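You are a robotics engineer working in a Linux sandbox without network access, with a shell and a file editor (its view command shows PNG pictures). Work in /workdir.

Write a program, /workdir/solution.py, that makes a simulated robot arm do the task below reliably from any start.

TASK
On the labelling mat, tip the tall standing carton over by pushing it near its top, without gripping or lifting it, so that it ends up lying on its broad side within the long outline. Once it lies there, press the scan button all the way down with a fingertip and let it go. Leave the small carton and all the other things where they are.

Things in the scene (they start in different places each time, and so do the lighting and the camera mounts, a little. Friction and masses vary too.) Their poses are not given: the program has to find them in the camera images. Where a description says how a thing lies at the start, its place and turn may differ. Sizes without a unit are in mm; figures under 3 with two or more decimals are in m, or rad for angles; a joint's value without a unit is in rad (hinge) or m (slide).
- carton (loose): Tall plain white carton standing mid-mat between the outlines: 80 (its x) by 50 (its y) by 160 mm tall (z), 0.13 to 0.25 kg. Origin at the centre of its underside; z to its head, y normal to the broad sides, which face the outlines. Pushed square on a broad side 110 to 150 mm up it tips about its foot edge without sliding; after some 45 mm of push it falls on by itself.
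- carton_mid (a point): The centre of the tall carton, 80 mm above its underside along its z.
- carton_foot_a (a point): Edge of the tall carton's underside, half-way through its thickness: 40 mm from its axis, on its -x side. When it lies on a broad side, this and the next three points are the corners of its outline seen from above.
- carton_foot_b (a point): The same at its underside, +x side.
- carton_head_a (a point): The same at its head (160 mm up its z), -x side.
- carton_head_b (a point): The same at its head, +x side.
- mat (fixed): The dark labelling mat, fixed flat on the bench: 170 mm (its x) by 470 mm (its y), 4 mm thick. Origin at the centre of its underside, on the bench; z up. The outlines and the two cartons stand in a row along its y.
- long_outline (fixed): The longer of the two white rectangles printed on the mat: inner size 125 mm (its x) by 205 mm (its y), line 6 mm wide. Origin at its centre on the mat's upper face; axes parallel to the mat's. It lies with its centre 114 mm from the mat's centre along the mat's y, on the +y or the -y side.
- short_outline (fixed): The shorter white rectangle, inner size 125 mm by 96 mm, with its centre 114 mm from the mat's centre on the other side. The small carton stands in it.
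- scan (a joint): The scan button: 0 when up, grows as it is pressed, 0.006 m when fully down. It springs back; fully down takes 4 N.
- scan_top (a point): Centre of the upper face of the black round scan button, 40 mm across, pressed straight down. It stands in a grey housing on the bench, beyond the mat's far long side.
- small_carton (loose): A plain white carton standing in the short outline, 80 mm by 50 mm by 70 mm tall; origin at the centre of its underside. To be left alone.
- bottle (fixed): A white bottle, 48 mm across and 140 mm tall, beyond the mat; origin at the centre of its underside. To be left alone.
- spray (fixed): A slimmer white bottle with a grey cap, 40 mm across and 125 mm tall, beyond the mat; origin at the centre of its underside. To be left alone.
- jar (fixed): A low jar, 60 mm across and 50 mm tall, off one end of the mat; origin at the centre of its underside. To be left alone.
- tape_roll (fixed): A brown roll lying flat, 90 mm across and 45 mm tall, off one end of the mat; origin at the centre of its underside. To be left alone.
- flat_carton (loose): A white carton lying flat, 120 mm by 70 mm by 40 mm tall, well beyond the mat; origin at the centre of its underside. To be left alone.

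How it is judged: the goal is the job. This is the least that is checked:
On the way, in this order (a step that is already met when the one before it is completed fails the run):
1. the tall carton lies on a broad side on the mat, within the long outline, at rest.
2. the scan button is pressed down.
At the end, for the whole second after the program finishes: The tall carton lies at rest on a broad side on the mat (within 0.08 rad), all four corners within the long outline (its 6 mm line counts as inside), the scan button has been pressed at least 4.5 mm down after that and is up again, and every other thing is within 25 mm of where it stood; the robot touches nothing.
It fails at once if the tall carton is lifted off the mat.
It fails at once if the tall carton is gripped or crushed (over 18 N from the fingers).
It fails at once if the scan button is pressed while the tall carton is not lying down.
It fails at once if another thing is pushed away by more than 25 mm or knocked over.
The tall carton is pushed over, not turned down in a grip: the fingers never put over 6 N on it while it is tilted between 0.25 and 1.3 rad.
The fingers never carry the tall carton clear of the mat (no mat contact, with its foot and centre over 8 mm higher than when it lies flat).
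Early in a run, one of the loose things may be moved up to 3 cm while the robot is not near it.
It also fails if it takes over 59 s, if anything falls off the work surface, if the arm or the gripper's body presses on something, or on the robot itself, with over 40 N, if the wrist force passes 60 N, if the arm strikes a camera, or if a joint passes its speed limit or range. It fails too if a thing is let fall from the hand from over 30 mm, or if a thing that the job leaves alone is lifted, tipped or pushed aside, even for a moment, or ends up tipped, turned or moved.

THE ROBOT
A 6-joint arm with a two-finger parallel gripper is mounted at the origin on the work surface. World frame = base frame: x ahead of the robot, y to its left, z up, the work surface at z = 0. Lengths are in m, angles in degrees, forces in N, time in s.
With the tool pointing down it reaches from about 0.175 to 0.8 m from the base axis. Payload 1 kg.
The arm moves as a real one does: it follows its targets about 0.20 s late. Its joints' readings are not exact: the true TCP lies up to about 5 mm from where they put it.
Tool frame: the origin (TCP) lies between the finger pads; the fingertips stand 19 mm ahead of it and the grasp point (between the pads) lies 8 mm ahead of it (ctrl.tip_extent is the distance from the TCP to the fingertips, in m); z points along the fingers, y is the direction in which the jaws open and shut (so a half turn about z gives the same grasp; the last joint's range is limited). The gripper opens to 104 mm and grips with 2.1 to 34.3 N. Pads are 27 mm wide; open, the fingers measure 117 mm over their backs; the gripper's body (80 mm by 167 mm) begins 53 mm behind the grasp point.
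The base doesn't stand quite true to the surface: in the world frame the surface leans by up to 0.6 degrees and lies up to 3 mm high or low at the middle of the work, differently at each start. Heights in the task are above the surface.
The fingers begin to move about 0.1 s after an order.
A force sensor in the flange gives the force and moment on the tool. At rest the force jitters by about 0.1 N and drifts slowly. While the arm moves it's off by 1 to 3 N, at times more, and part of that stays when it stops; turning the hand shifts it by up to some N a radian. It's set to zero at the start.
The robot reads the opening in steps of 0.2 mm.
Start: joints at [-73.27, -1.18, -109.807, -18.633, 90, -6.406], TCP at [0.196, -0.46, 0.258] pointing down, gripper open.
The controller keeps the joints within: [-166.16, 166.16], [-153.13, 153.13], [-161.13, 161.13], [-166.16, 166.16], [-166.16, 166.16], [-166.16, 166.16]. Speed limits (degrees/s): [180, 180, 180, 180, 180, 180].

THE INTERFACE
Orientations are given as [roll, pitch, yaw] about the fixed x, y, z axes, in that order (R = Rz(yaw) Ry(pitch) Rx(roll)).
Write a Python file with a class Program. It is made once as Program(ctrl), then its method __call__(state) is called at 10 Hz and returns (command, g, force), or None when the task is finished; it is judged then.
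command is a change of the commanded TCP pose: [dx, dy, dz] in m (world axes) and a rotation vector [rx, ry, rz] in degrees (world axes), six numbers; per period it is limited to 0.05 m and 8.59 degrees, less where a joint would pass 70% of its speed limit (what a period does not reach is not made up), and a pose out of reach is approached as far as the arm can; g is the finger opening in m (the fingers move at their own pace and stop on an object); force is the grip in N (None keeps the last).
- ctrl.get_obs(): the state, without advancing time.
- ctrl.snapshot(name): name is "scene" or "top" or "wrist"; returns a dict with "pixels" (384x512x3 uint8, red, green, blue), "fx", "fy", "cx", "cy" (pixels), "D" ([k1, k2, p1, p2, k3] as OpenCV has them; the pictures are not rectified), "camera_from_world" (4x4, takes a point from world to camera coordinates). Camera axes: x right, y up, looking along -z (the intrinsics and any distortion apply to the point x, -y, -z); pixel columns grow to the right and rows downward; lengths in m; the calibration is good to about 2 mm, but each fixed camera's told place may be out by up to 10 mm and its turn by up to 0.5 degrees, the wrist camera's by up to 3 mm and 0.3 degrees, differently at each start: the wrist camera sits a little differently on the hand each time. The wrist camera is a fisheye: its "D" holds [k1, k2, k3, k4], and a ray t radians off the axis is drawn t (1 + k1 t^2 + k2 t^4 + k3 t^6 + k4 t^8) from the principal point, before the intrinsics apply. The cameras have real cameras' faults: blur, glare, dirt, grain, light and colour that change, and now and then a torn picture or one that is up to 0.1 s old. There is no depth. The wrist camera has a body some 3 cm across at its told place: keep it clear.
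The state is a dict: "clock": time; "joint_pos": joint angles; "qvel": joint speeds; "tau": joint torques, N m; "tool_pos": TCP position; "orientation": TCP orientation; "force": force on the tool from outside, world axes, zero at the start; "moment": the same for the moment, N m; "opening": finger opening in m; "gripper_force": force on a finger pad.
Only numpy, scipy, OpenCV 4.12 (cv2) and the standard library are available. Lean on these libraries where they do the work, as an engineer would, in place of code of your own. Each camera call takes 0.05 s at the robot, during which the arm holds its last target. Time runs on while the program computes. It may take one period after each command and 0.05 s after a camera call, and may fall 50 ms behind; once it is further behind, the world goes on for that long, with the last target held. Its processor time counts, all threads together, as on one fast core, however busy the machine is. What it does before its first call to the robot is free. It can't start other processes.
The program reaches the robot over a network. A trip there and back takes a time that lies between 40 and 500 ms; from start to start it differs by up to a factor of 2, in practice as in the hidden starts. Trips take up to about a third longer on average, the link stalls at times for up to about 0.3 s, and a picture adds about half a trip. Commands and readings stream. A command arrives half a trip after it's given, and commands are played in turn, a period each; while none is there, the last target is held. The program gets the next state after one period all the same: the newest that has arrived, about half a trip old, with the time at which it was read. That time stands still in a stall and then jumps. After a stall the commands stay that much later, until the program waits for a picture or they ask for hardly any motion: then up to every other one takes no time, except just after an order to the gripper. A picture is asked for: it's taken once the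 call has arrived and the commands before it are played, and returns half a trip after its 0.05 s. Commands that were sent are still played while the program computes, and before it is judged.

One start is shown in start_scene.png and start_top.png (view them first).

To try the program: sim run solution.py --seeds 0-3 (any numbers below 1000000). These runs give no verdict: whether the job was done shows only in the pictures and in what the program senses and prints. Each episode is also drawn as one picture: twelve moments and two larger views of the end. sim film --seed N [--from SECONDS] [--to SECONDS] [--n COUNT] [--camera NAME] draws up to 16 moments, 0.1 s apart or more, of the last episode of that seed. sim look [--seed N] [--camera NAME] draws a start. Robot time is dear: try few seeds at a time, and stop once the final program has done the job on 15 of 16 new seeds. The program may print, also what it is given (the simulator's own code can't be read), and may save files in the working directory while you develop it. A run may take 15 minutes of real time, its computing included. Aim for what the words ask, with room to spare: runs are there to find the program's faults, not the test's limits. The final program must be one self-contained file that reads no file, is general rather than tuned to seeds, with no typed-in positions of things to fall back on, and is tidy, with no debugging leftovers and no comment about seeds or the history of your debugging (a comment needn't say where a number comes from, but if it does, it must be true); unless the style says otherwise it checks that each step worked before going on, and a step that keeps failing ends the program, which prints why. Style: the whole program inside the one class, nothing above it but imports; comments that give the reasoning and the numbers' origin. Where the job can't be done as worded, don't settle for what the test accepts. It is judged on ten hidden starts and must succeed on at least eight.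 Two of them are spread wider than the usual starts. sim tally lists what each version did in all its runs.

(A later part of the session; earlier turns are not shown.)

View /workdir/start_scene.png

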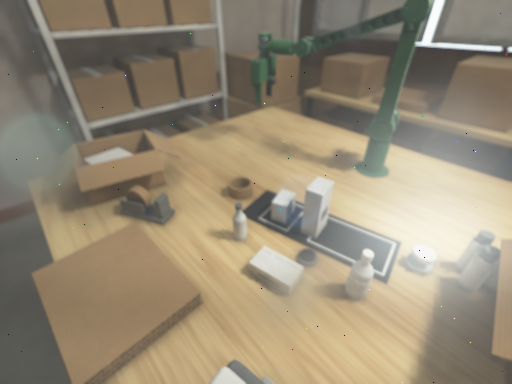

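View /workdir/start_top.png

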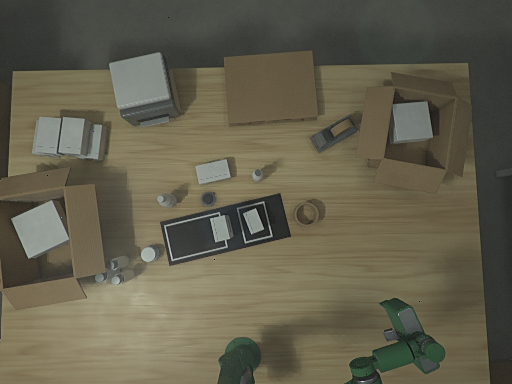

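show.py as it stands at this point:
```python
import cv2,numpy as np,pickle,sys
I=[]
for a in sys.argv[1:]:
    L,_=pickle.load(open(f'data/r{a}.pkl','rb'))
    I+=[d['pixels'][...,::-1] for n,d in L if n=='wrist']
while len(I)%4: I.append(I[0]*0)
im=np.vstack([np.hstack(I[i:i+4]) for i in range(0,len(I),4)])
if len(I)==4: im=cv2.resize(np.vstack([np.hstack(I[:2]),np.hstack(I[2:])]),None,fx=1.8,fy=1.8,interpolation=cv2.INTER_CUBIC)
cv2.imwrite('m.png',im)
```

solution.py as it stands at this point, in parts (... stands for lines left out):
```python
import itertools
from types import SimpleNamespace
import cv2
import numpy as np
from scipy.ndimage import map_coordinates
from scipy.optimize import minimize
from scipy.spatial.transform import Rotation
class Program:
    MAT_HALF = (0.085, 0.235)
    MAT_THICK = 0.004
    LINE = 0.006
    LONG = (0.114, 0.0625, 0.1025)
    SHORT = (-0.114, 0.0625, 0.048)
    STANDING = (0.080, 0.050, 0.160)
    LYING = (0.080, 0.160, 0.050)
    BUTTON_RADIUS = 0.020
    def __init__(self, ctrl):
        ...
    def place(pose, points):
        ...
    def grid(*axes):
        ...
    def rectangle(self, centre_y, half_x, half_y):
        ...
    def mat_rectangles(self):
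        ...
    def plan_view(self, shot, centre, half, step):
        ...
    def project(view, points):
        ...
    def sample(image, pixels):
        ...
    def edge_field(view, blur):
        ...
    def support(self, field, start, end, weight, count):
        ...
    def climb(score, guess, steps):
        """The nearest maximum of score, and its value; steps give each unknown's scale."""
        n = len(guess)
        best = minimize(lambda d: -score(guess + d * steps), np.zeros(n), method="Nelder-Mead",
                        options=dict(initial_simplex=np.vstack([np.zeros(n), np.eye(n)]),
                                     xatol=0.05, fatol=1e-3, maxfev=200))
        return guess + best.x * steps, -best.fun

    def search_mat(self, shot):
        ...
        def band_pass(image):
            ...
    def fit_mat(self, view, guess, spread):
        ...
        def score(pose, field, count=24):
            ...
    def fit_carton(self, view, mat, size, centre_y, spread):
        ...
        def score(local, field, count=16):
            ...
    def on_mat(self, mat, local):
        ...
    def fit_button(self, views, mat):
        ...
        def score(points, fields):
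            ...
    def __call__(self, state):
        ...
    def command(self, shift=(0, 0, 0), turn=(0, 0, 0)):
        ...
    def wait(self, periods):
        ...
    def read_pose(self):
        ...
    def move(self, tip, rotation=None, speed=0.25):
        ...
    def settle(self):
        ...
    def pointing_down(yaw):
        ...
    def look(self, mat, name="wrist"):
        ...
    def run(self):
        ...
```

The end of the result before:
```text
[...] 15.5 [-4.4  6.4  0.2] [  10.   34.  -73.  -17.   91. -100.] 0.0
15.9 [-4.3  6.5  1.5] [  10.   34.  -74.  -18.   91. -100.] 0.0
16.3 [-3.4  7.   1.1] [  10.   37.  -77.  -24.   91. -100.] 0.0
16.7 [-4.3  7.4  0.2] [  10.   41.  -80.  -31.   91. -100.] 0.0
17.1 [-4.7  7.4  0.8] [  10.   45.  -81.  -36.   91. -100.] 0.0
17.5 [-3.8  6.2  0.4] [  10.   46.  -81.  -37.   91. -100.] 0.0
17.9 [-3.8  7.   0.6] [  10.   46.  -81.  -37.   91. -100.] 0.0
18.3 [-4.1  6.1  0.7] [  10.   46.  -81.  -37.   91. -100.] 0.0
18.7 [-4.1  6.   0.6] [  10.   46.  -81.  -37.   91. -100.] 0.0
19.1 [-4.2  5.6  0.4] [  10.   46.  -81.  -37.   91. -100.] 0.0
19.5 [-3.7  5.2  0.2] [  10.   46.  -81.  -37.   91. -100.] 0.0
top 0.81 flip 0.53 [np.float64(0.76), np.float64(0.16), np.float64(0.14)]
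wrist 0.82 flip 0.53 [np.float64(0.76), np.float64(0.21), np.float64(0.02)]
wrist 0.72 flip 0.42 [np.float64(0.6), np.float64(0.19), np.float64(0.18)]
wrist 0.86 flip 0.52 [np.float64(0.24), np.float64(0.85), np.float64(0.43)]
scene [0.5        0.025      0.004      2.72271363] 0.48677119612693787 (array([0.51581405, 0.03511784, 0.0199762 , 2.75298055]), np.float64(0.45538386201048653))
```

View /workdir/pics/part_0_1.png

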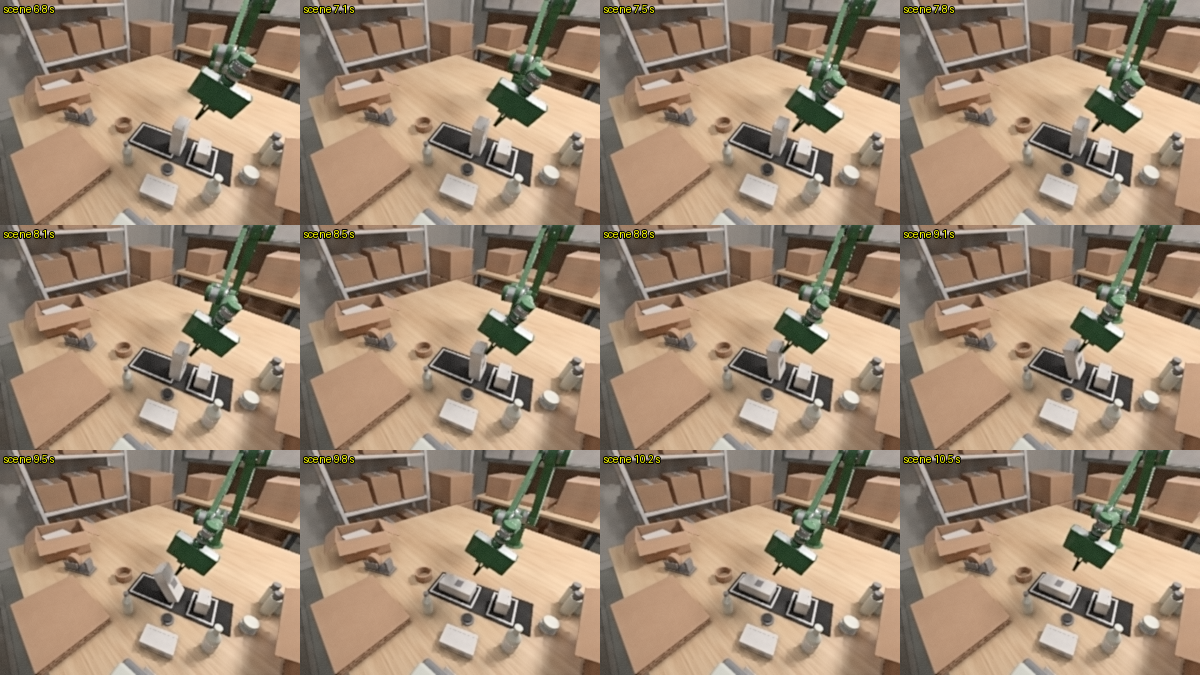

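```bash
cd /workdir; cat > solution.py <<'E'
import itertools
from types import SimpleNamespace

import cv2
import numpy as np
from scipy.ndimage import map_coordinates
from scipy.optimize import minimize
from scipy.spatial.transform import Rotation


class Program:
    """Tip the tall carton into the long outline, then press the scan button.

    Things are found by fitting their known shapes to brightness edges, which survive glare and
    changing light better than colours do. The fixed cameras only tell where to look; whatever
    is touched is measured with the wrist camera.

    A pose is [x, y, z, yaw] in the world. The mat's frame has its origin on its upper face and
    +y towards the long outline. The carton is kept as [x, y, yaw] in that frame, so that errors
    of calibration drop out when it is compared with the outline. Steps that take time are
    generators of commands; one that keeps failing raises RuntimeError.
    """

    # Sizes from the task, in m. An outline is (centre y, inner half x, inner half y).
    MAT_HALF = (0.085, 0.235)
    MAT_THICK = 0.004
    LINE = 0.006
    LONG = (0.114, 0.0625, 0.1025)
    SHORT = (-0.114, 0.0625, 0.048)
    STANDING = np.array([0.080, 0.050, 0.160])
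    ON_BROAD_SIDE = np.array([0.080, 0.160, 0.050])
    ON_NARROW_SIDE = np.array([0.050, 0.160, 0.080])
    BUTTON_RADIUS = 0.020
    FULLY_OPEN = 0.104

    # Least edge support (1 is perfect) to believe a fit. In trials true fits of the mat scored
    # about 0.8, of the carton 0.6 to 0.85 and of the button 0.55; an absent carton about 0.2.
    MAT_SUPPORT = 0.5
    CARTON_SUPPORT = 0.35
    BUTTON_SUPPORT = 0.25

    PUSH_HEIGHT = 0.135   # near the top, inside the task's band of 110 to 150 mm
    SLIDE_HEIGHT = 0.033  # fingertips beside the 50 mm lying carton, carriages over the 70 mm one
    CLEAR_HEIGHT = 0.13   # fingertips over both cartons once the tall one lies, body over the bottles
    STOP_FORCE = 9.0      # the button's 4 N, the sensor's 3 N of error in motion, and 2 N to spare
    KNOCK_FORCE = 12.0    # a carton takes under 3 N to slide, so this much is a collision
    LAST_RETRY = 40.0     # s; a press begun later, with the last look, may not end within 59 s

    def __init__(self, ctrl):
        self.ctrl = ctrl
        self.state = None
        self.tip = self.rotation = None  # the commanded pose of the fingertips
        self.opening = 0.0
        self.mat = None
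        self.views = []                  # wrist views so far, to triangulate the button from
        self.job = self.run()

    def __call__(self, state):
        self.state = state
        return next(self.job, None)

    # ------------------------------------------------------------------ the job

    def run(self):
        self.tip, self.rotation = self.read_pose()
        try:
            self.find_mat()
            carton = yield from self.tip_over()
            yield from self.bring_within_outline(carton)
            yield from self.scan()
            yield from self.survey(self.LONG[0])
            carton = self.find_lying_carton()
            if carton is None or self.overhang(carton).max() > self.LINE:
                raise RuntimeError("at the last look the carton is not lying within the outline")
            print(f"Done: the carton lies {1000 * (self.LINE - self.overhang(carton).max()):.0f} mm "
                  "inside the outline's outer edge, and the button was pressed and came up again.")
        except RuntimeError as reason:
            print(f"Stopped: {reason}.")
            yield from self.move(np.r_[self.tip[:2], max(self.tip[2], 0.22)])
            yield from self.wait(5)

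    def tip_over(self):
        """Push the carton over; return where it lies."""
        for _ in range(3):
            yield from self.survey(0.0)
            carton = yield from self.hover_behind(self.find_standing_carton())
            pose = self.on_mat(carton)
            yield from self.move(self.place(pose, [0, -0.05, self.PUSH_HEIGHT]), speed=0.10, guard=True)
            # The fingers (6.5 mm half thick) meet the face at y = -31.5 mm and the carton falls by
            # itself 45 mm later; going on to +30 mm leaves 16 mm for error. A slow push lets it
            # pivot on its foot edge instead of being knocked along.
            yield from self.move(self.place(pose, [0, 0.03, self.PUSH_HEIGHT]), speed=0.03, guard=True)
            yield from self.wait(3)
            yield from self.move(self.tip + [0, 0, 0.06])
            yield from self.survey(self.LONG[0])
            carton = self.find_lying_carton()
            if carton is not None:
                return carton
        raise RuntimeError("after three pushes the carton is not lying on a broad side")

    def hover_behind(self, carton):
        """Wait above the start of the push until two looks agree on the carton, which may have
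        been moved while the hand was still far from it."""
        for _ in range(4):
            pose = self.on_mat(carton)
            # The fingers thicken upwards by about 10 degrees. Leaning the hand back by 20 makes
            # their tips touch first and keeps the wide body away from the carton's head.
            lean = Rotation.from_rotvec(np.radians(20) * np.array([np.cos(pose[3]), np.sin(pose[3]), 0]))
            yield from self.move(self.place(pose, [0, -0.05, 0.21]), lean * self.pointing_down(carton[2]))
            yield from self.settle()
            before, carton = carton, self.find_standing_carton()
            if np.all(np.abs(carton - before) < [0.006, 0.006, 0.07]):
                return (carton + before) / 2
        raise RuntimeError("successive looks disagree on where the carton stands")

    def bring_within_outline(self, carton):
        """A carton that stood off its place lands across the line: slide it in. Corners may cover
        2 mm of the 6 mm line, which leaves 4 mm for the error of the measurement."""
        for _ in range(3):
            if self.overhang(carton).max() < 0.002 or self.state["clock"] > self.LAST_RETRY - 8:
                break
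            yield from self.slide(carton, np.argmax(self.overhang(carton)))
            yield from self.survey(self.LONG[0])
            carton = self.find_lying_carton()
            if carton is None:
                raise RuntimeError("the carton is not lying on a broad side after sliding it")
        if self.overhang(carton).max() > self.LINE:
            raise RuntimeError("the carton could not be brought within the outline")

    def slide(self, carton, axis):
        """Push the lying carton to the middle of the outline, across (axis 0) or along (axis 1)."""
        distance = (np.array([0, self.LONG[0]]) - carton[:2])[axis]
        ahead = np.sign(distance) * np.eye(3)[axis]
        print(f"Sliding the carton {1000 * abs(distance):.0f} mm {('across', 'along')[axis]} the mat.")
        if axis == 0:
            # Astride the carton, one open finger does the pushing and the other stays clear. From
            # outside, the gripper's body would reach the bottles beyond the mat.
            self.opening = self.FULLY_OPEN
            start, touch = 0.0, (self.FULLY_OPEN - self.ON_BROAD_SIDE[0]) / 2
            rotation = self.pointing_down(carton[2] + self.quarter_turn(carton[1]))
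        else:
            # The shut fingers are some 9 mm half thick at the carton's upper edge.
            touch = -self.ON_BROAD_SIDE[1] / 2 - 0.009
            start = touch - 0.008
            rotation = self.pointing_down(carton[2])
        pose = self.on_mat(carton)
        end = touch + abs(distance)

        def point(travel, height):
            return self.place(pose, travel * ahead + [0, 0, height])

        yield from self.move(point(start, 0.09), rotation)
        yield from self.settle()
        yield from self.move(point(start, self.SLIDE_HEIGHT), speed=0.05, guard=True)
        yield from self.move(point(end, self.SLIDE_HEIGHT), speed=0.03, guard=True)
        yield from self.move(point(end - 0.008, self.SLIDE_HEIGHT))
        yield from self.move(point(end - 0.008, self.CLEAR_HEIGHT))
        self.opening = 0.0

    def scan(self):
        for _ in range(3):
            button = self.find_button()
            # The bottles stand to either side of the button along the mat, so the gripper's
            # 167 mm body is turned across the mat before it goes down between them.
            along_mat = (button - self.mat[:3]) @ [-np.sin(self.mat[3]), np.cos(self.mat[3]), 0]
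            above = np.r_[button[:2], self.CLEAR_HEIGHT]
            yield from self.move(above, self.pointing_down(self.quarter_turn(along_mat)))
            yield from self.settle()
            fault = yield from self.press(button)
            yield from self.move(above)
            if fault is None:
                return
            print(f"Press not confirmed: {fault}.")
            if self.state["clock"] > self.LAST_RETRY:
                break
            yield from self.survey(0.0)
            self.look()
        raise RuntimeError("the press of the scan button could not be confirmed")

    def press(self, button):
        """Press the button to its stop and let it up; return what went wrong, or None."""
        # 10 mm of air covers the error in the button's height. The sensor shifts as the hand
        # turns and moves, so its zero is taken here.
        yield from self.move(button + [0, 0, 0.010], speed=0.10, guard=True)
        yield from self.settle()
        zero = []
        for _ in range(3):
            yield self.command()
            zero.append(self.state["force"][2])

        def feel():
            return self.read_pose()[0][2], self.state["force"][2] - np.mean(zero)

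        # On the stop the arm gave about 4 N a mm in trials, so at 2.5 mm/s even a second of delay
        # in link and arm adds only some 10 N.
        down = [feel(), feel()]
        while min(down[-1][1], down[-2][1]) < self.STOP_FORCE:
            if self.tip[2] < button[2] - 0.022:
                return "no stop was felt"
            yield self.creep(-0.00025)
            down.append(feel())
        bottom = down[-1][0]
        up = [feel()]
        while up[-1][0] < bottom + 0.010 and self.tip[2] < bottom + 0.020:
            yield self.creep(0.0005)
            up.append(feel())
        if not self.spring_felt(down, bottom):
            return "the finger met something hard without the button's travel before it"
        if not self.spring_felt(up, bottom):
            return "the button did not follow the finger up"
        return None

    @staticmethod
    def spring_felt(trace, bottom):
        """Whether (height, force) readings show the button still pushing 4 to 5 mm above its stop,
        against the free air beyond its 6 mm of travel. In trials it pushed with about 2 N there."""
        height, force = np.transpose(sorted(trace))
        pressed, free = (np.interp(bottom + np.linspace(low, high, 9), height, force).mean()
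                         for low, high in ((0.004, 0.005), (0.007, 0.009)))
        return pressed - free > 0.5

    # ------------------------------------------------------------------ motion

    def command(self, shift=(0, 0, 0), turn=(0, 0, 0)):
        # A light 5 N keeps the empty fingers shut as one pusher.
        return np.r_[shift, turn], self.opening, 5.0

    def wait(self, periods):
        for _ in range(periods):
            yield self.command()

    def creep(self, rise):
        self.tip = self.tip + [0, 0, rise]
        return self.command([0, 0, rise])

    def read_pose(self):
        rotation = Rotation.from_euler("xyz", self.state["orientation"], degrees=True)
        return self.state["tool_pos"] + rotation.apply([0, 0, self.ctrl.tip_extent]), rotation

    def move(self, tip, rotation=None, speed=0.25, guard=False):
        """Take the fingertips along a straight line, easing in and out. At a mean 0.25 m/s and
        45 degrees/s the peaks stay under the controller's limits, so no command is cut short."""
        rotation = self.rotation if rotation is None else rotation
        reach = [0, 0, self.ctrl.tip_extent]
        shift = tip - rotation.apply(reach) - self.tip + self.rotation.apply(reach)
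        turn = (rotation * self.rotation.inv()).as_rotvec(degrees=True)
        periods = int(10 * max(np.linalg.norm(shift) / speed, np.linalg.norm(turn) / 45)) + 3
        zero = np.array(self.state["force"])
        self.tip, self.rotation = tip, rotation
        for share in np.diff(0.5 - 0.5 * np.cos(np.linspace(0, np.pi, periods + 1))):
            if guard and np.linalg.norm(self.state["force"] - zero) > self.KNOCK_FORCE:
                raise RuntimeError("the hand ran into something")
            yield self.command(shift * share, turn * share)

    def settle(self):
        """Wait until the readings, which come late, show the arm at rest at its target. Then take
        them as the commanded pose, so that small differences between the two do not add up."""
        for _ in range(30):
            yield self.command()
            tip, rotation = self.read_pose()
            if np.linalg.norm(tip - self.tip) < 0.012 and np.abs(self.state["qvel"]).max() < 0.5:
                self.tip, self.rotation = tip, rotation
                return
        raise RuntimeError("the arm did not come to rest at its target")

    def survey(self, along_mat):
        """Take the wrist camera, which sits 73 mm out from the fingers, to about 50 mm beyond the
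        mat's middle line and high enough to see the whole mat and the button."""
        tip = self.place(self.mat, [-0.02 * self.far_side(), along_mat, 0.32])
        yield from self.move(tip, self.pointing_down(0.0))
        yield from self.settle()

    def far_side(self):
        """+1 if the mat's +x points away from the robot, else -1."""
        return np.sign(self.mat[:2] @ [np.cos(self.mat[3]), np.sin(self.mat[3])])

    def pointing_down(self, turn):
        """The hand upright, jaws along the mat and camera on the far side, then turned by `turn`."""
        outward = self.mat[3] + (0 if self.far_side() > 0 else np.pi)
        return Rotation.from_euler("xyz", [np.pi, 0, outward + turn])

    def quarter_turn(self, along_mat):
        """The turn that lays the jaws across the mat with the camera towards the mat's middle."""
        return -np.copysign(np.pi / 2, along_mat * self.far_side())

    # ------------------------------------------------------------------ finding things

    def find_mat(self):
        """A rough pose of the mat from the fixed cameras, for the wrist camera to correct."""
        fits = []
        for name in ("top", "top", "scene"):
            shot = self.ctrl.snapshot(name)
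            guess = self.search_mat(shot)
            view = self.plan_view(shot, guess, 0.32, 0.002)
            # The mat looks much the same turned end for end, so both ways are tried.
            fits += [self.fit_mat(view, guess + [0, 0, 0, turn], 0.008) for turn in (0, np.pi)]
            self.mat, support = max(fits, key=lambda fit: fit[1])
            if support > self.MAT_SUPPORT + 0.1:
                break
        if support < self.MAT_SUPPORT - 0.1:
            raise RuntimeError("the mat was not found")
        self.mat[2] = self.MAT_THICK  # from so far away the fitted height is worse than the nominal

    def look(self):
        """A wrist view, with the mat's pose brought up to date. A picture in which the mat does
        not fit, as a torn one, is taken again."""
        for _ in range(4):
            view = self.plan_view(self.ctrl.snapshot("wrist"), self.mat, 0.36, 0.0015, fisheye=True)
            # A fixed camera's 10 mm and 0.5 degrees, with the wrist's own error, make some 30 mm.
            mat, support = self.fit_mat(view, self.mat, 0.012 if self.views else 0.036)
            if support > self.MAT_SUPPORT and abs(mat[2] - self.MAT_THICK) < 0.02:
                self.mat = mat
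                self.views.append(view)
                return view
        raise RuntimeError("the wrist camera does not find the mat")

    def find_standing_carton(self):
        for _ in range(3):
            carton, support = self.fit_carton(self.look(), self.STANDING, 0.0)
            if support > self.CARTON_SUPPORT:
                return carton
        raise RuntimeError("the tall carton is not seen standing in the middle of the mat")

    def find_lying_carton(self):
        """Where the carton lies on a broad side; None if another posture fits the view better."""
        for _ in range(3):
            view = self.look()
            carton, support = self.fit_carton(view, self.ON_BROAD_SIDE, self.LONG[0])
            rivals = [self.fit_carton(view, size, y)[1]
                      for size, y in ((self.STANDING, 0.0), (self.ON_NARROW_SIDE, self.LONG[0]))]
            if support > max(self.CARTON_SUPPORT, *rivals):
                return carton
        return None

    def find_button(self):
        """The centre of the button's top. Its height is not given; it comes from the parallax
        between the wrist views, which are taken up to 0.2 m apart along the mat."""
        for _ in range(3):
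            button, support = self.fit_button(self.views[-6:])
            if support > self.BUTTON_SUPPORT and 0 < button[2] - self.mat[2] < 0.05:
                return button
            self.look()
        raise RuntimeError("the scan button was not found")

    def overhang(self, carton):
        """How far the lying carton's corners pass the long outline's inner edge, in x and in y."""
        corners = self.place([carton[0], carton[1] - self.LONG[0], 0, carton[2]],
                             self.rectangle(0, *self.ON_BROAD_SIDE[:2] / 2))
        return np.abs(corners[:, :2]).max(0) - self.LONG[1:]

    # ------------------------------------------------------------------ fitting shapes to pictures

    def search_mat(self, shot):
        """The mat's pose anywhere within reach, by matching a drawing of it at every turn."""
        step = 0.005
        view = self.plan_view(shot, np.array([0.45, 0.0]), 0.65, step)

        def band_pass(image):  # keeps lines and borders, drops grain and uneven light
            return cv2.GaussianBlur(image, (0, 0), 0.8) - cv2.GaussianBlur(image, (0, 0), 5)

        image = band_pass(np.log(view.grey + 20))
        size = int(0.56 / step)  # holds the mat's 0.5 m diagonal
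        matches = []
        for yaw in np.radians(np.arange(0, 360, 4)):
            drawing = np.full((size, size), 200, np.uint8)
            for corners, sign in self.mat_borders():
                pixels = size / 2 + self.place([0, 0, 0, yaw], corners)[:, :2] * [1, -1] / step
                cv2.fillConvexPoly(drawing, np.int32(pixels * 16), 255 * (sign > 0), cv2.LINE_AA, 4)
            match = cv2.matchTemplate(image, band_pass(np.float32(drawing)), cv2.TM_CCOEFF_NORMED)
            _, score, _, corner = cv2.minMaxLoc(match)
            matches.append((score, corner, yaw))
        _, corner, yaw = max(matches)
        xy = view.eye[:2] + (np.add(corner, size / 2) - view.axis) * [1, -1] * step
        return np.array([*xy, self.MAT_THICK, yaw])

    def fit_mat(self, view, guess, spread):
        """The mat's pose within `spread` of a guess, and its support. Its size gives its height."""
        borders = self.mat_borders()
        start = np.vstack([corners for corners, _ in borders])
        end = np.vstack([np.roll(corners, -1, 0) for corners, _ in borders])
        sign = np.repeat([sign for _, sign in borders], 4)

        def score(pose, field, count=24):
            return self.support(field, self.project(view, self.place(pose, start)),
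                                self.project(view, self.place(pose, end)), sign, count)

        fields = self.edge_fields(view)
        shifts = np.arange(-spread, spread + 1e-6, 0.004)
        poses = guess + self.grid(shifts, shifts, [0], np.radians([-2, 0, 2]))
        best = poses[np.argmax(score(poses, fields[0], 5))]
        return self.climb(score, fields, best, [0.002, 0.002, 0.004, 0.01])

    def fit_carton(self, view, size, centre_y):
        """[x, y, yaw] of a white box on the mat near (0, centre_y), and its support. Only its
        silhouette is fitted: the edges between its faces vanish when the white is overexposed."""
        faces = np.vstack([np.eye(3), -np.eye(3)])
        middle = np.array([0, 0, size[2] / 2])
        left, right = np.transpose([(i, j) for i, j in itertools.combinations(range(6), 2) if j - i != 3])
        along = np.cross(faces[left], faces[right])
        start, end = (middle + (faces[left] + faces[right] + way * along) * size / 2 for way in (-1, 1))

        def score(carton, field, count=16):
            pose = self.on_mat(carton)
            to_eye = view.eye - self.place(pose, middle + faces * size / 2)
            seen = np.sum(to_eye * self.place(pose * [0, 0, 0, 1], faces), -1) > 0
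            # An edge is on the silhouette if just one of its two faces is seen.
            return self.support(field, self.project(view, self.place(pose, start)),
                                self.project(view, self.place(pose, end)),
                                1.0 * seen[..., left] - seen[..., right], count)

        # The printed lines are white on dark too; their edges are blanked so as not to attract it.
        plain = np.ones(view.grey.shape, np.uint8)
        for corners, _ in self.mat_borders():
            pixels = self.project(view, self.place(self.mat, corners))
            cv2.polylines(plain, [np.int32(pixels * 16)], True, 0, 4, cv2.LINE_8, 4)
        fields = [field * plain for field in self.edge_fields(view)]
        # 50 mm covers the carton's scatter and the 30 mm by which it may have been moved.
        shifts = np.arange(-0.05, 0.0501, 0.005)
        cartons = self.grid(shifts, centre_y + shifts, np.radians(np.arange(-18, 19, 6)))
        best = cartons[np.argmax(score(cartons, fields[0], 4))]
        return self.climb(score, fields, best, [0.002, 0.002, 0.03])

    def fit_button(self, views):
        """The dark level disc beyond the mat's far side that fits all views, and its support."""
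        angles = np.linspace(0, -2 * np.pi, 25)  # clockwise, which puts the bright side on the left
        rim = self.BUTTON_RADIUS * np.c_[np.cos(angles), np.sin(angles), np.zeros(25)]

        def score(centre, fields):
            rims = [self.project(view, centre[..., None, :] + rim) for view in views]
            return np.mean([self.support(field, pixels[..., :-1, :], pixels[..., 1:, :], np.ones(24), 1)
                            for field, pixels in zip(fields, rims)], 0)

        fields = list(zip(*map(self.edge_fields, views)))
        beyond = self.MAT_HALF[0] + self.BUTTON_RADIUS + np.arange(0, 0.09, 0.004)
        centres = self.place(self.mat, self.grid(self.far_side() * beyond, np.arange(-0.14, 0.14, 0.004), [0.015]))
        # Darkness tells the button from the round housing, caps and shadows near it.
        grey = np.mean([self.sample(view.grey, self.project(view, centres[:, None] + 0.7 * rim)).mean(-1)
                        for view in views], 0)
        best = centres[np.argmax(score(centres, fields[0]) - grey / np.median(grey))]
        return self.climb(score, fields, best, [0.002, 0.002, 0.004])

    @staticmethod
    def climb(score, fields, guess, steps):
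        """The nearest maximum of score(unknowns, field), first in the coarse field and then in the
        fine one, and its value. `steps` gives the scale of each unknown."""
        simplex = np.vstack([np.zeros(len(guess)), np.eye(len(guess))])
        for field in fields:
            best = minimize(lambda d: -score(guess + d * steps, field), simplex[0], method="Nelder-Mead",
                            options=dict(initial_simplex=simplex, xatol=0.05, fatol=1e-3, maxfev=200))
            guess = guess + best.x * steps
        return guess, -best.fun

    def support(self, field, start, end, sign, count):
        """How well segments (..., n, 2), sampled `count` times each, lie on edges: the mean over
        their length. Sign +1 asks for brighter on the left, -1 on the right, 0 leaves one out."""
        along = end - start
        pixels = start[..., None, :] + along[..., None, :] * ((np.arange(count) + 0.5) / count)[:, None]
        gx, gy = (self.sample(component, pixels).mean(-1) for component in field)
        flux = sign * (gx * along[..., 1] - gy * along[..., 0])
        return flux.sum(-1) / (np.abs(sign) * np.linalg.norm(along, axis=-1)).sum(-1)

    @staticmethod
    def edge_fields(view):
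        """A coarse and a fine brightness gradient, each divided by the strongest one nearby, so
        that an edge under glare or in shade counts about 1 like any other. The floor under the
        divisor keeps grain from counting."""
        fields = []
        for blur in (2.5, 1.2):
            smooth = cv2.GaussianBlur(view.grey, (0, 0), blur)
            gradient = np.array([cv2.Sobel(smooth, cv2.CV_32F, dx, 1 - dx, scale=1 / 8) for dx in (1, 0)])
            window = (2 * int(2 * blur + 1) + 1,) * 2
            peak = cv2.blur(cv2.dilate(cv2.magnitude(*gradient), np.ones(window)), window)
            fields.append(gradient / np.hypot(peak, 6.0 / blur))
        return fields

    @staticmethod
    def plan_view(shot, centre, half, step, fisheye=False):
        """A picture redrawn as if by an ideal camera in the same place looking straight down. It
        covers `half` around `centre` on the bench, `step` to a pixel, x to the right and y up."""
        pose = np.linalg.inv(shot["camera_from_world"])
        eye = pose[:3, 3]
        size = int(2 * half / step)
        focal = eye[2] / step
        axis = size / 2 + (eye[:2] - centre[:2]) * [1, -1] / step
        lens = np.array([[shot["fx"], 0, shot["cx"]], [0, shot["fy"], shot["cy"]], [0, 0, 1]])
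        ideal = np.array([[focal, 0, axis[0]], [0, focal, axis[1]], [0, 0, 1]])
        flip = np.diag([1.0, -1.0, -1.0])  # OpenCV's cameras have y down and look along +z
        maps = (cv2.fisheye if fisheye else cv2).initUndistortRectifyMap(
            lens, np.asarray(shot["D"], float), flip @ pose[:3, :3] @ flip, ideal, (size, size), cv2.CV_32FC1)
        grey = cv2.cvtColor(shot["pixels"], cv2.COLOR_RGB2GRAY).astype(np.float32)
        grey = cv2.remap(grey, *maps, cv2.INTER_LINEAR, borderMode=cv2.BORDER_REPLICATE)
        return SimpleNamespace(grey=grey, eye=eye, focal=focal, axis=axis)

    @staticmethod
    def project(view, points):
        ray = points - view.eye
        return view.axis + view.focal * ray[..., :2] * [1, -1] / -ray[..., 2:]

    @staticmethod
    def sample(image, pixels):
        return map_coordinates(image, [pixels[..., 1], pixels[..., 0]], order=1)

    # ------------------------------------------------------------------ geometry

    @staticmethod
    def place(pose, points):
        """World coordinates of a point, or of points (n, 3), given in the frame of a pose. Many
        poses (m, 4) at once give (m, n, 3)."""
        pose, points = np.asarray(pose, float), np.asarray(points, float)
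        x, y, z, yaw = pose.T if pose.ndim == 1 else pose.T[..., None]
        u, v, w = points.T
        cos, sin = np.cos(yaw), np.sin(yaw)
        return np.stack([x + cos * u - sin * v, y + sin * u + cos * v, z + w], -1)

    def on_mat(self, carton):
        """The world pose of one [x, y, yaw] on the mat, or of many."""
        return np.concatenate([self.place(self.mat, carton * [1, 1, 0]), self.mat[3] + carton[..., 2:]], -1)

    def mat_borders(self):
        """The mat's rectangles, outer before inner, each with +1 if brighter inside, else -1."""
        borders = [(self.rectangle(0, *self.MAT_HALF), -1)]
        for y, half_x, half_y in (self.LONG, self.SHORT):
            borders += [(self.rectangle(y, half_x + self.LINE, half_y + self.LINE), 1),
                        (self.rectangle(y, half_x, half_y), -1)]
        return borders

    @staticmethod
    def rectangle(centre_y, half_x, half_y):
        """Corners in anticlockwise order, so that the inside is on the left of each side."""
        return np.array([[-half_x, centre_y - half_y, 0], [half_x, centre_y - half_y, 0],
                         [half_x, centre_y + half_y, 0], [-half_x, centre_y + half_y, 0]])

    @staticmethod
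    def grid(*axes):
        return np.stack(np.meshgrid(*axes, indexing="ij"), -1).reshape(-1, len(axes))
E
cat >> devtail.py <<'E'
    def fit_mat(s, v, g, sp):
        r = super().fit_mat(v, g, sp)
        if sp != 0.008: print(' t%.1f mat' % s.state['clock'], r[0].round(4).tolist(), round(r[1], 2))
        else: print(' fixed', round(r[1], 2), end='')
        if sp == 0.008 and r[1] > 0.65:
            s.mat = r[0]; print(' top carton', super().fit_carton(v, s.STANDING, 0)[0].round(4).tolist(), end='')
        return r
    def fit_carton(s, v, size, y):
        r = super().fit_carton(v, size, y); print('   box', size[2], r[0].round(4).tolist(), round(r[1], 2)); return r
    def fit_button(s, v):
        r = super().fit_button(v); s._b = r[0]; print('   button', r[0].round(4).tolist(), round(r[1], 2), 'over mat', round(r[0][2]-s.mat[2], 4)); return r
    def spring_felt(s, trace, bottom):
        h, f = np.transpose(sorted(trace))
        print('   bottom', round(1000*(bottom-s._b[2]), 1), 'F', np.interp(bottom+np.arange(0.5, 11)*.001, h, f).round(1).tolist())
        return super().spring_felt(trace, bottom)
E
cat solution.py devtail.py > dev.py; sim run dev.py --seeds 2-5
```

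```text
seed 2: ran (34.76 s, 0.47 s of it while the program computed)
  peaks (forces smoothed over 0.04 s; joint_speed as a share of its limit): {'wrist_N': 19.02, 'joint_speed': 0.39}
  printed:
    log 2
     fixed 0.79 top carton [-0.0034, 0.002, 0.0578] fixed 0.49 t3.6 mat [0.5511, -0.0421, 0.0011, 2.8149] 0.8
       box 0.16 [-0.0032, 0.0019, 0.0475] 0.66
     t5.7 mat [0.5514, -0.0427, 0.0018, 2.8157] 0.74
       box 0.16 [-0.0043, 0.0005, 0.0436] 0.59
     t12.8 mat [0.5517, -0.0415, 0.0015, 2.8152] 0.85
       box 0.05 [-0.0081, 0.1051, 0.0534] 0.77
       box 0.16 [-0.0246, -0.0522, -0.0556] 0.23
       box 0.08 [-0.0221, 0.0994, 0.0457] 0.43
       button [0.685, -0.0477, 0.0163] 0.68 over mat 0.0148
       bottom -4.6 F [3.6, 3.3, 2.9, 2.3, 1.3, 0.1, -0.6, -0.7, -1.1, -1.1, -1.6]
       bottom -4.6 F [2.7, 1.9, 1.5, 0.6, 0.8, 0.3, -1.3, -0.9, -1.3, -1.1, -0.8]
     t32.8 mat [0.5517, -0.0414, 0.0013, 2.8149] 0.85
       box 0.05 [-0.0081, 0.1055, 0.0488] 0.77
       box 0.16 [-0.0051, 0.0502, 0.045] 0.25
       box 0.08 [-0.0223, 0.0994, 0.0466] 0.43
    Done: the carton lies 17 mm inside the outline's outer edge, and the button was pressed and came up again.
seed 3: ran (34.94 s, 0.53 s of it while the program computed)
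  peaks (forces smoothed over 0.04 s; joint_speed as a share of its limit): {'wrist_N': 18.82, 'joint_speed': 0.3}
  printed:
    log 3
     fixed 0.81 top carton [-0.0001, -0.002, -0.0129] fixed 0.51 t3.2 mat [0.4911, -0.1242, -0.0003, 3.21] 0.78
       box 0.16 [-0.0014, 0.0005, -0.0269] 0.67
     t5.3 mat [0.491, -0.125, -0.0009, 3.2103] 0.74
       box 0.16 [-0.0015, -0.0004, -0.0244] 0.67
     t12.5 mat [0.4916, -0.1239, 0.0014, 3.21] 0.84
       box 0.05 [0.0007, 0.1014, -0.0232] 0.75
       box 0.16 [-0.0042, -0.0595, -0.152] 0.24
       box 0.08 [-0.014, 0.0973, -0.0232] 0.43
       button [0.6257, -0.137, 0.0167] 0.67 over mat 0.0154
       bottom -6.6 F [3.5, 3.0, 2.7, 2.4, 1.4, 1.5, 0.2, 0.5, 0.5, 0.0, -0.3]
       bottom -6.6 F [3.0, 2.1, 1.3, 0.8, 0.7, 0.5, -0.7, -1.1, -0.8, -1.0, -1.0]
     t32.9 mat [0.4916, -0.1238, 0.0013, 3.21] 0.84
       box 0.05 [0.0007, 0.1014, -0.0217] 0.75
       box 0.16 [-0.0089, -0.052, 0.0665] 0.14
       box 0.08 [-0.0139, 0.0973, -0.0224] 0.43
    Done: the carton lies 15 mm inside the outline's outer edge, and the button was pressed and came up again.
seed 4: ran (33.66 s, 0.56 s of it while the program computed)
  peaks (forces smoothed over 0.04 s; joint_speed as a share of its limit): {'wrist_N': 17.17, 'joint_speed': 0.38}
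  printed:
    log 4
     fixed 0.77 top carton [-0.0059, -0.003, -0.0043] fixed 0.5 t4.0 mat [0.551, 0.0785, 0.0028, 2.8101] 0.83
       box 0.16 [-0.007, -0.0048, 0.048] 0.8
     t6.0 mat [0.5516, 0.0772, 0.0046, 2.8085] 0.74
       box 0.16 [-0.0069, -0.0062, 0.0613] 0.49
     t12.8 mat [0.551, 0.0797, 0.0029, 2.8093] 0.81
       box 0.05 [-0.0103, 0.1004, 0.049] 0.76
       box 0.16 [-0.012, -0.0483, 0.0438] 0.31
       box 0.08 [-0.0249, 0.0955, 0.0446] 0.41
       button [0.6831, 0.051, 0.0183] 0.69 over mat 0.0153
       bottom -4.0 F [4.3, 3.9, 3.5, 3.0, 2.3, 2.0, 1.4, 0.7, 0.7, 0.5, 0.2]
       bottom -4.0 F [3.7, 3.0, 2.8, 2.3, 1.7, 1.7, 0.7, 0.1, 0.2, 0.3, -0.3]
     t31.7 mat [0.551, 0.0796, 0.0029, 2.8099] 0.81
       box 0.05 [-0.0104, 0.1003, 0.0461] 0.76
       box 0.16 [-0.0116, -0.0489, 0.0448] 0.31
       box 0.08 [-0.0011, 0.0971, 0.0492] 0.42
    Done: the carton lies 13 mm inside the outline's outer edge, and the button was pressed and came up again.
seed 5: ran (32.54 s, 0.59 s of it while the program computed)
  peaks (forces smoothed over 0.04 s; joint_speed as a share of its limit): {'wrist_N': 18.04, 'joint_speed': 0.32}
  printed:
    log 5
     fixed 0.8 top carton [0.0081, 0.0016, -0.0182] fixed 0.51 t3.4 mat [0.4741, -0.0669, 0.0007, 6.112] 0.82
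       box 0.16 [0.0088, 0.0007, -0.0098] 0.81
     t5.8 mat [0.4752, -0.0666, 0.0018, 6.1128] 0.72
       box 0.16 [0.009, -0.001, -0.0329] 0.45
     t12.6 mat [0.4733, -0.0682, -0.0002, 6.1121] 0.84
       box 0.05 [0.0093, 0.1068, -0.0107] 0.93
       box 0.16 [0.0082, 0.0524, -0.0056] 0.23
       box 0.08 [0.0238, 0.1009, -0.0127] 0.44
       button [0.6039, -0.0532, 0.0144] 0.54 over mat 0.0146
       bottom -2.8 F [4.7, 3.8, 3.6, 2.8, 2.6, 2.7, 1.4, 1.0, 1.3, 1.4, 1.1]
       bottom -2.8 F [4.0, 3.5, 3.4, 2.8, 2.4, 1.6, 0.0, 0.2, 0.4, 0.5, -0.2]
     t30.6 mat [0.4734, -0.0681, -0.0001, 6.1116] 0.84
       box 0.05 [0.0091, 0.1067, -0.0102] 0.93
       box 0.16 [0.0084, 0.0524, -0.0103] 0.23
       box 0.08 [0.0238, 0.1006, -0.0096] 0.44
    Done: the carton lies 19 mm inside the outline's outer edge, and the button was pressed and came up again.
seed 2 drawn, picture: /workdir/pics/film_6_2.png
seed 3 drawn, picture: /workdir/pics/film_6_3.png
seed 4 drawn, picture: /workdir/pics/film_6_4.png
seed 5 drawn, picture: /workdir/pics/film_6_5.png
4 run
```

View /workdir/pics/film_6_5.png

```bash
cd /workdir; python3 show.py 2 3 4 5; cat > t4.py <<'E'
import cv2,numpy as np,pickle,sys
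from solution import Program
for a in sys.argv[1:]:
  L,_=pickle.load(open(f'data/r{a}.pkl','rb'))
  for name,w in (('grey',(.299,.587,.114)),('gb',(0,.4,.6)),('blue',(0,0,1))):
    P=Program(None); P.mat=P.search_mat(L[0][1]); o=[]; V=[]
    W=[d for n,d in L if n=='wrist'][:3]
    for i,d in enumerate(W):
        d=dict(d); d['pixels']=np.uint8(np.repeat((d['pixels']@np.array(w))[...,None],3,2))
        v=P.plan_view(d,P.mat,.36,.0015,True); P.mat,q=P.fit_mat(v,P.mat,.036); V.append(v)
        c,s=P.fit_carton(v,*((P.STANDING,0) if i<2 else (P.ON_BROAD_SIDE,.114)))
        o+=[round(q,2),(c*1000).round().tolist(),round(s,2)]
    b,s=P.fit_button(V)
    print(a,name,*o,b.round(4),round(s,2))
E
python3 t4.py 1 2 3 4 5
```

View /workdir/m.png

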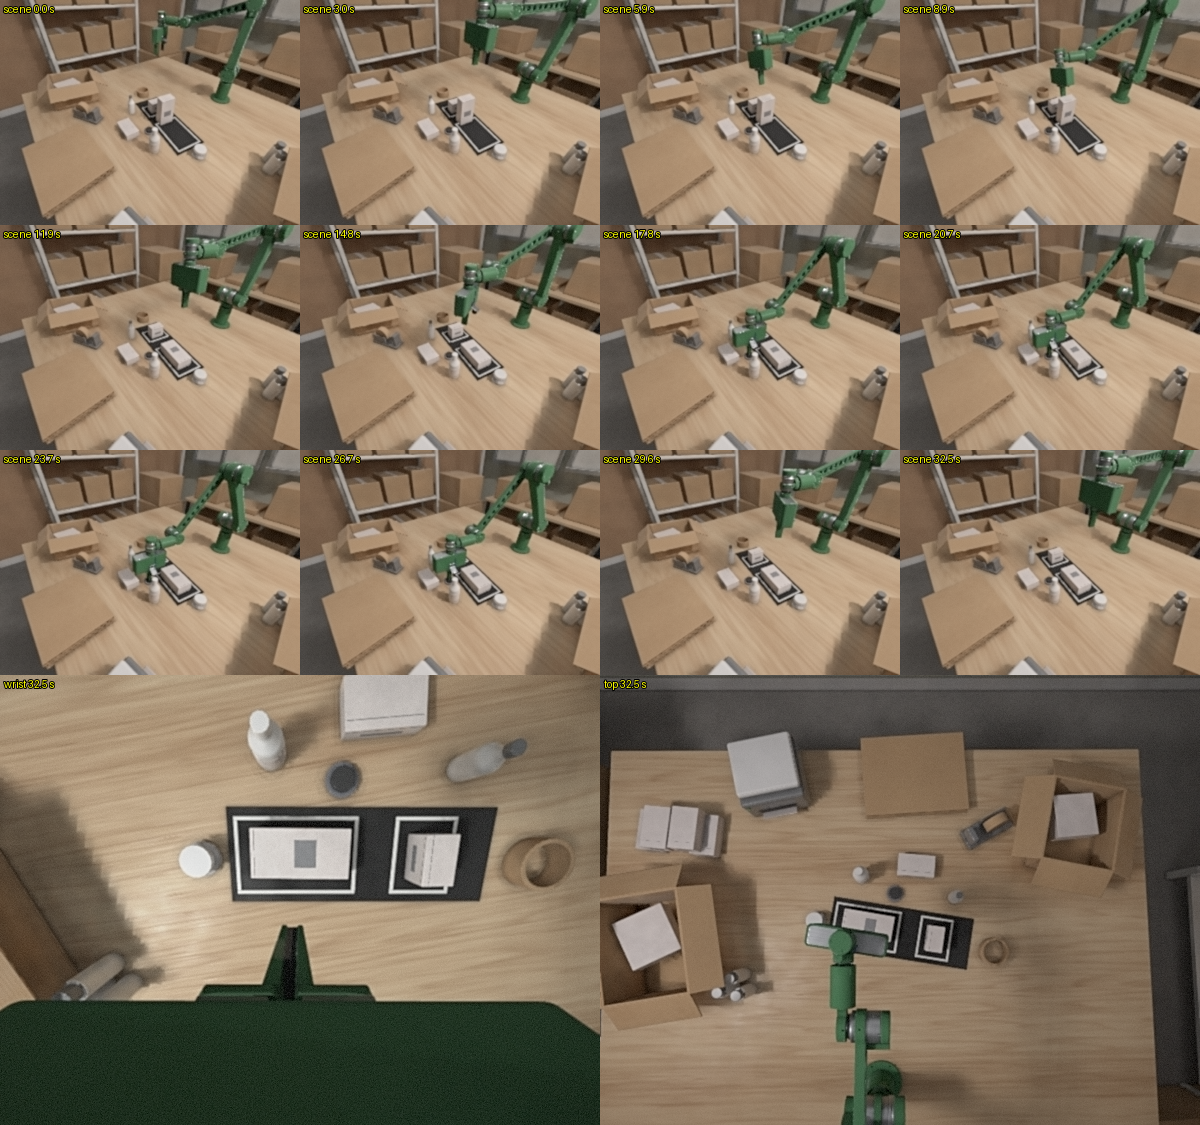

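```text
1 grey 0.82 [-8.0, 3.0, -36.0] 0.76 0.72 [-7.0, 2.0, -38.0] 0.59 0.86 [-1.0, 106.0, -36.0] 0.86 [0.679  0.1848 0.0158] 0.55
1 gb 0.81 [-8.0, 3.0, -37.0] 0.76 0.71 [-7.0, 2.0, -36.0] 0.62 0.86 [-1.0, 106.0, -36.0] 0.86 [0.6791 0.1848 0.0155] 0.6
1 blue 0.8 [-7.0, 3.0, -35.0] 0.76 0.7 [-7.0, 2.0, -34.0] 0.62 0.85 [-1.0, 106.0, -36.0] 0.86 [0.6791 0.1847 0.0144] 0.62
2 grey 0.8 [-3.0, 2.0, 52.0] 0.66 0.74 [-4.0, 1.0, 43.0] 0.59 0.85 [-8.0, 105.0, 54.0] 0.77 [ 0.6851 -0.0476  0.016 ] 0.68
2 gb 0.79 [-3.0, 2.0, 51.0] 0.67 0.73 [-4.0, 1.0, 46.0] 0.63 0.84 [-8.0, 105.0, 52.0] 0.78 [ 0.685  -0.0476  0.0157] 0.69
2 blue 0.78 [-3.0, 2.0, 49.0] 0.67 0.72 [-4.0, 1.0, 48.0] 0.64 0.83 [-8.0, 105.0, 53.0] 0.78 [ 0.685  -0.0476  0.0154] 0.69
3 grey 0.78 [-2.0, 1.0, -15.0] 0.66 0.74 [-2.0, -0.0, -24.0] 0.67 0.84 [1.0, 101.0, -23.0] 0.75 [ 0.6257 -0.137   0.0167] 0.66
3 gb 0.77 [-2.0, 1.0, -24.0] 0.65 0.73 [-2.0, -0.0, -24.0] 0.7 0.83 [1.0, 101.0, -23.0] 0.75 [ 0.6257 -0.137   0.0157] 0.67
3 blue 0.77 [-1.0, 1.0, -27.0] 0.65 0.73 [-1.0, -0.0, -24.0] 0.71 0.82 [1.0, 101.0, -23.0] 0.75 [ 0.6258 -0.1368  0.0147] 0.68
4 grey 0.83 [-7.0, -5.0, 47.0] 0.8 0.74 [-7.0, -6.0, 62.0] 0.5 0.81 [-10.0, 100.0, 49.0] 0.76 [0.6832 0.0509 0.0183] 0.69
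4 gb 0.82 [-7.0, -5.0, 46.0] 0.8 0.73 [-7.0, -6.0, 61.0] 0.52 0.81 [-10.0, 100.0, 50.0] 0.76 [0.6831 0.0509 0.0178] 0.7
4 blue 0.81 [-7.0, -5.0, 47.0] 0.8 0.72 [-7.0, -6.0, 61.0] 0.53 0.8 [-10.0, 100.0, 49.0] 0.76 [0.6831 0.0508 0.0175] 0.7
5 grey 0.82 [9.0, 1.0, -9.0] 0.8 0.72 [9.0, -1.0, -31.0] 0.45 0.84 [9.0, 107.0, -11.0] 0.93 [ 0.6038 -0.0532  0.0144] 0.54
5 gb 0.81 [9.0, 1.0, -10.0] 0.8 0.71 [9.0, -1.0, -32.0] 0.45 0.83 [9.0, 107.0, -12.0] 0.93 [ 0.6038 -0.0531  0.0141] 0.57
5 blue 0.8 [9.0, 1.0, -11.0] 0.8 0.7 [9.0, -1.0, -32.0] 0.46 0.83 [9.0, 107.0, -11.0] 0.93 [ 0.6037 -0.053   0.0141] 0.59
```

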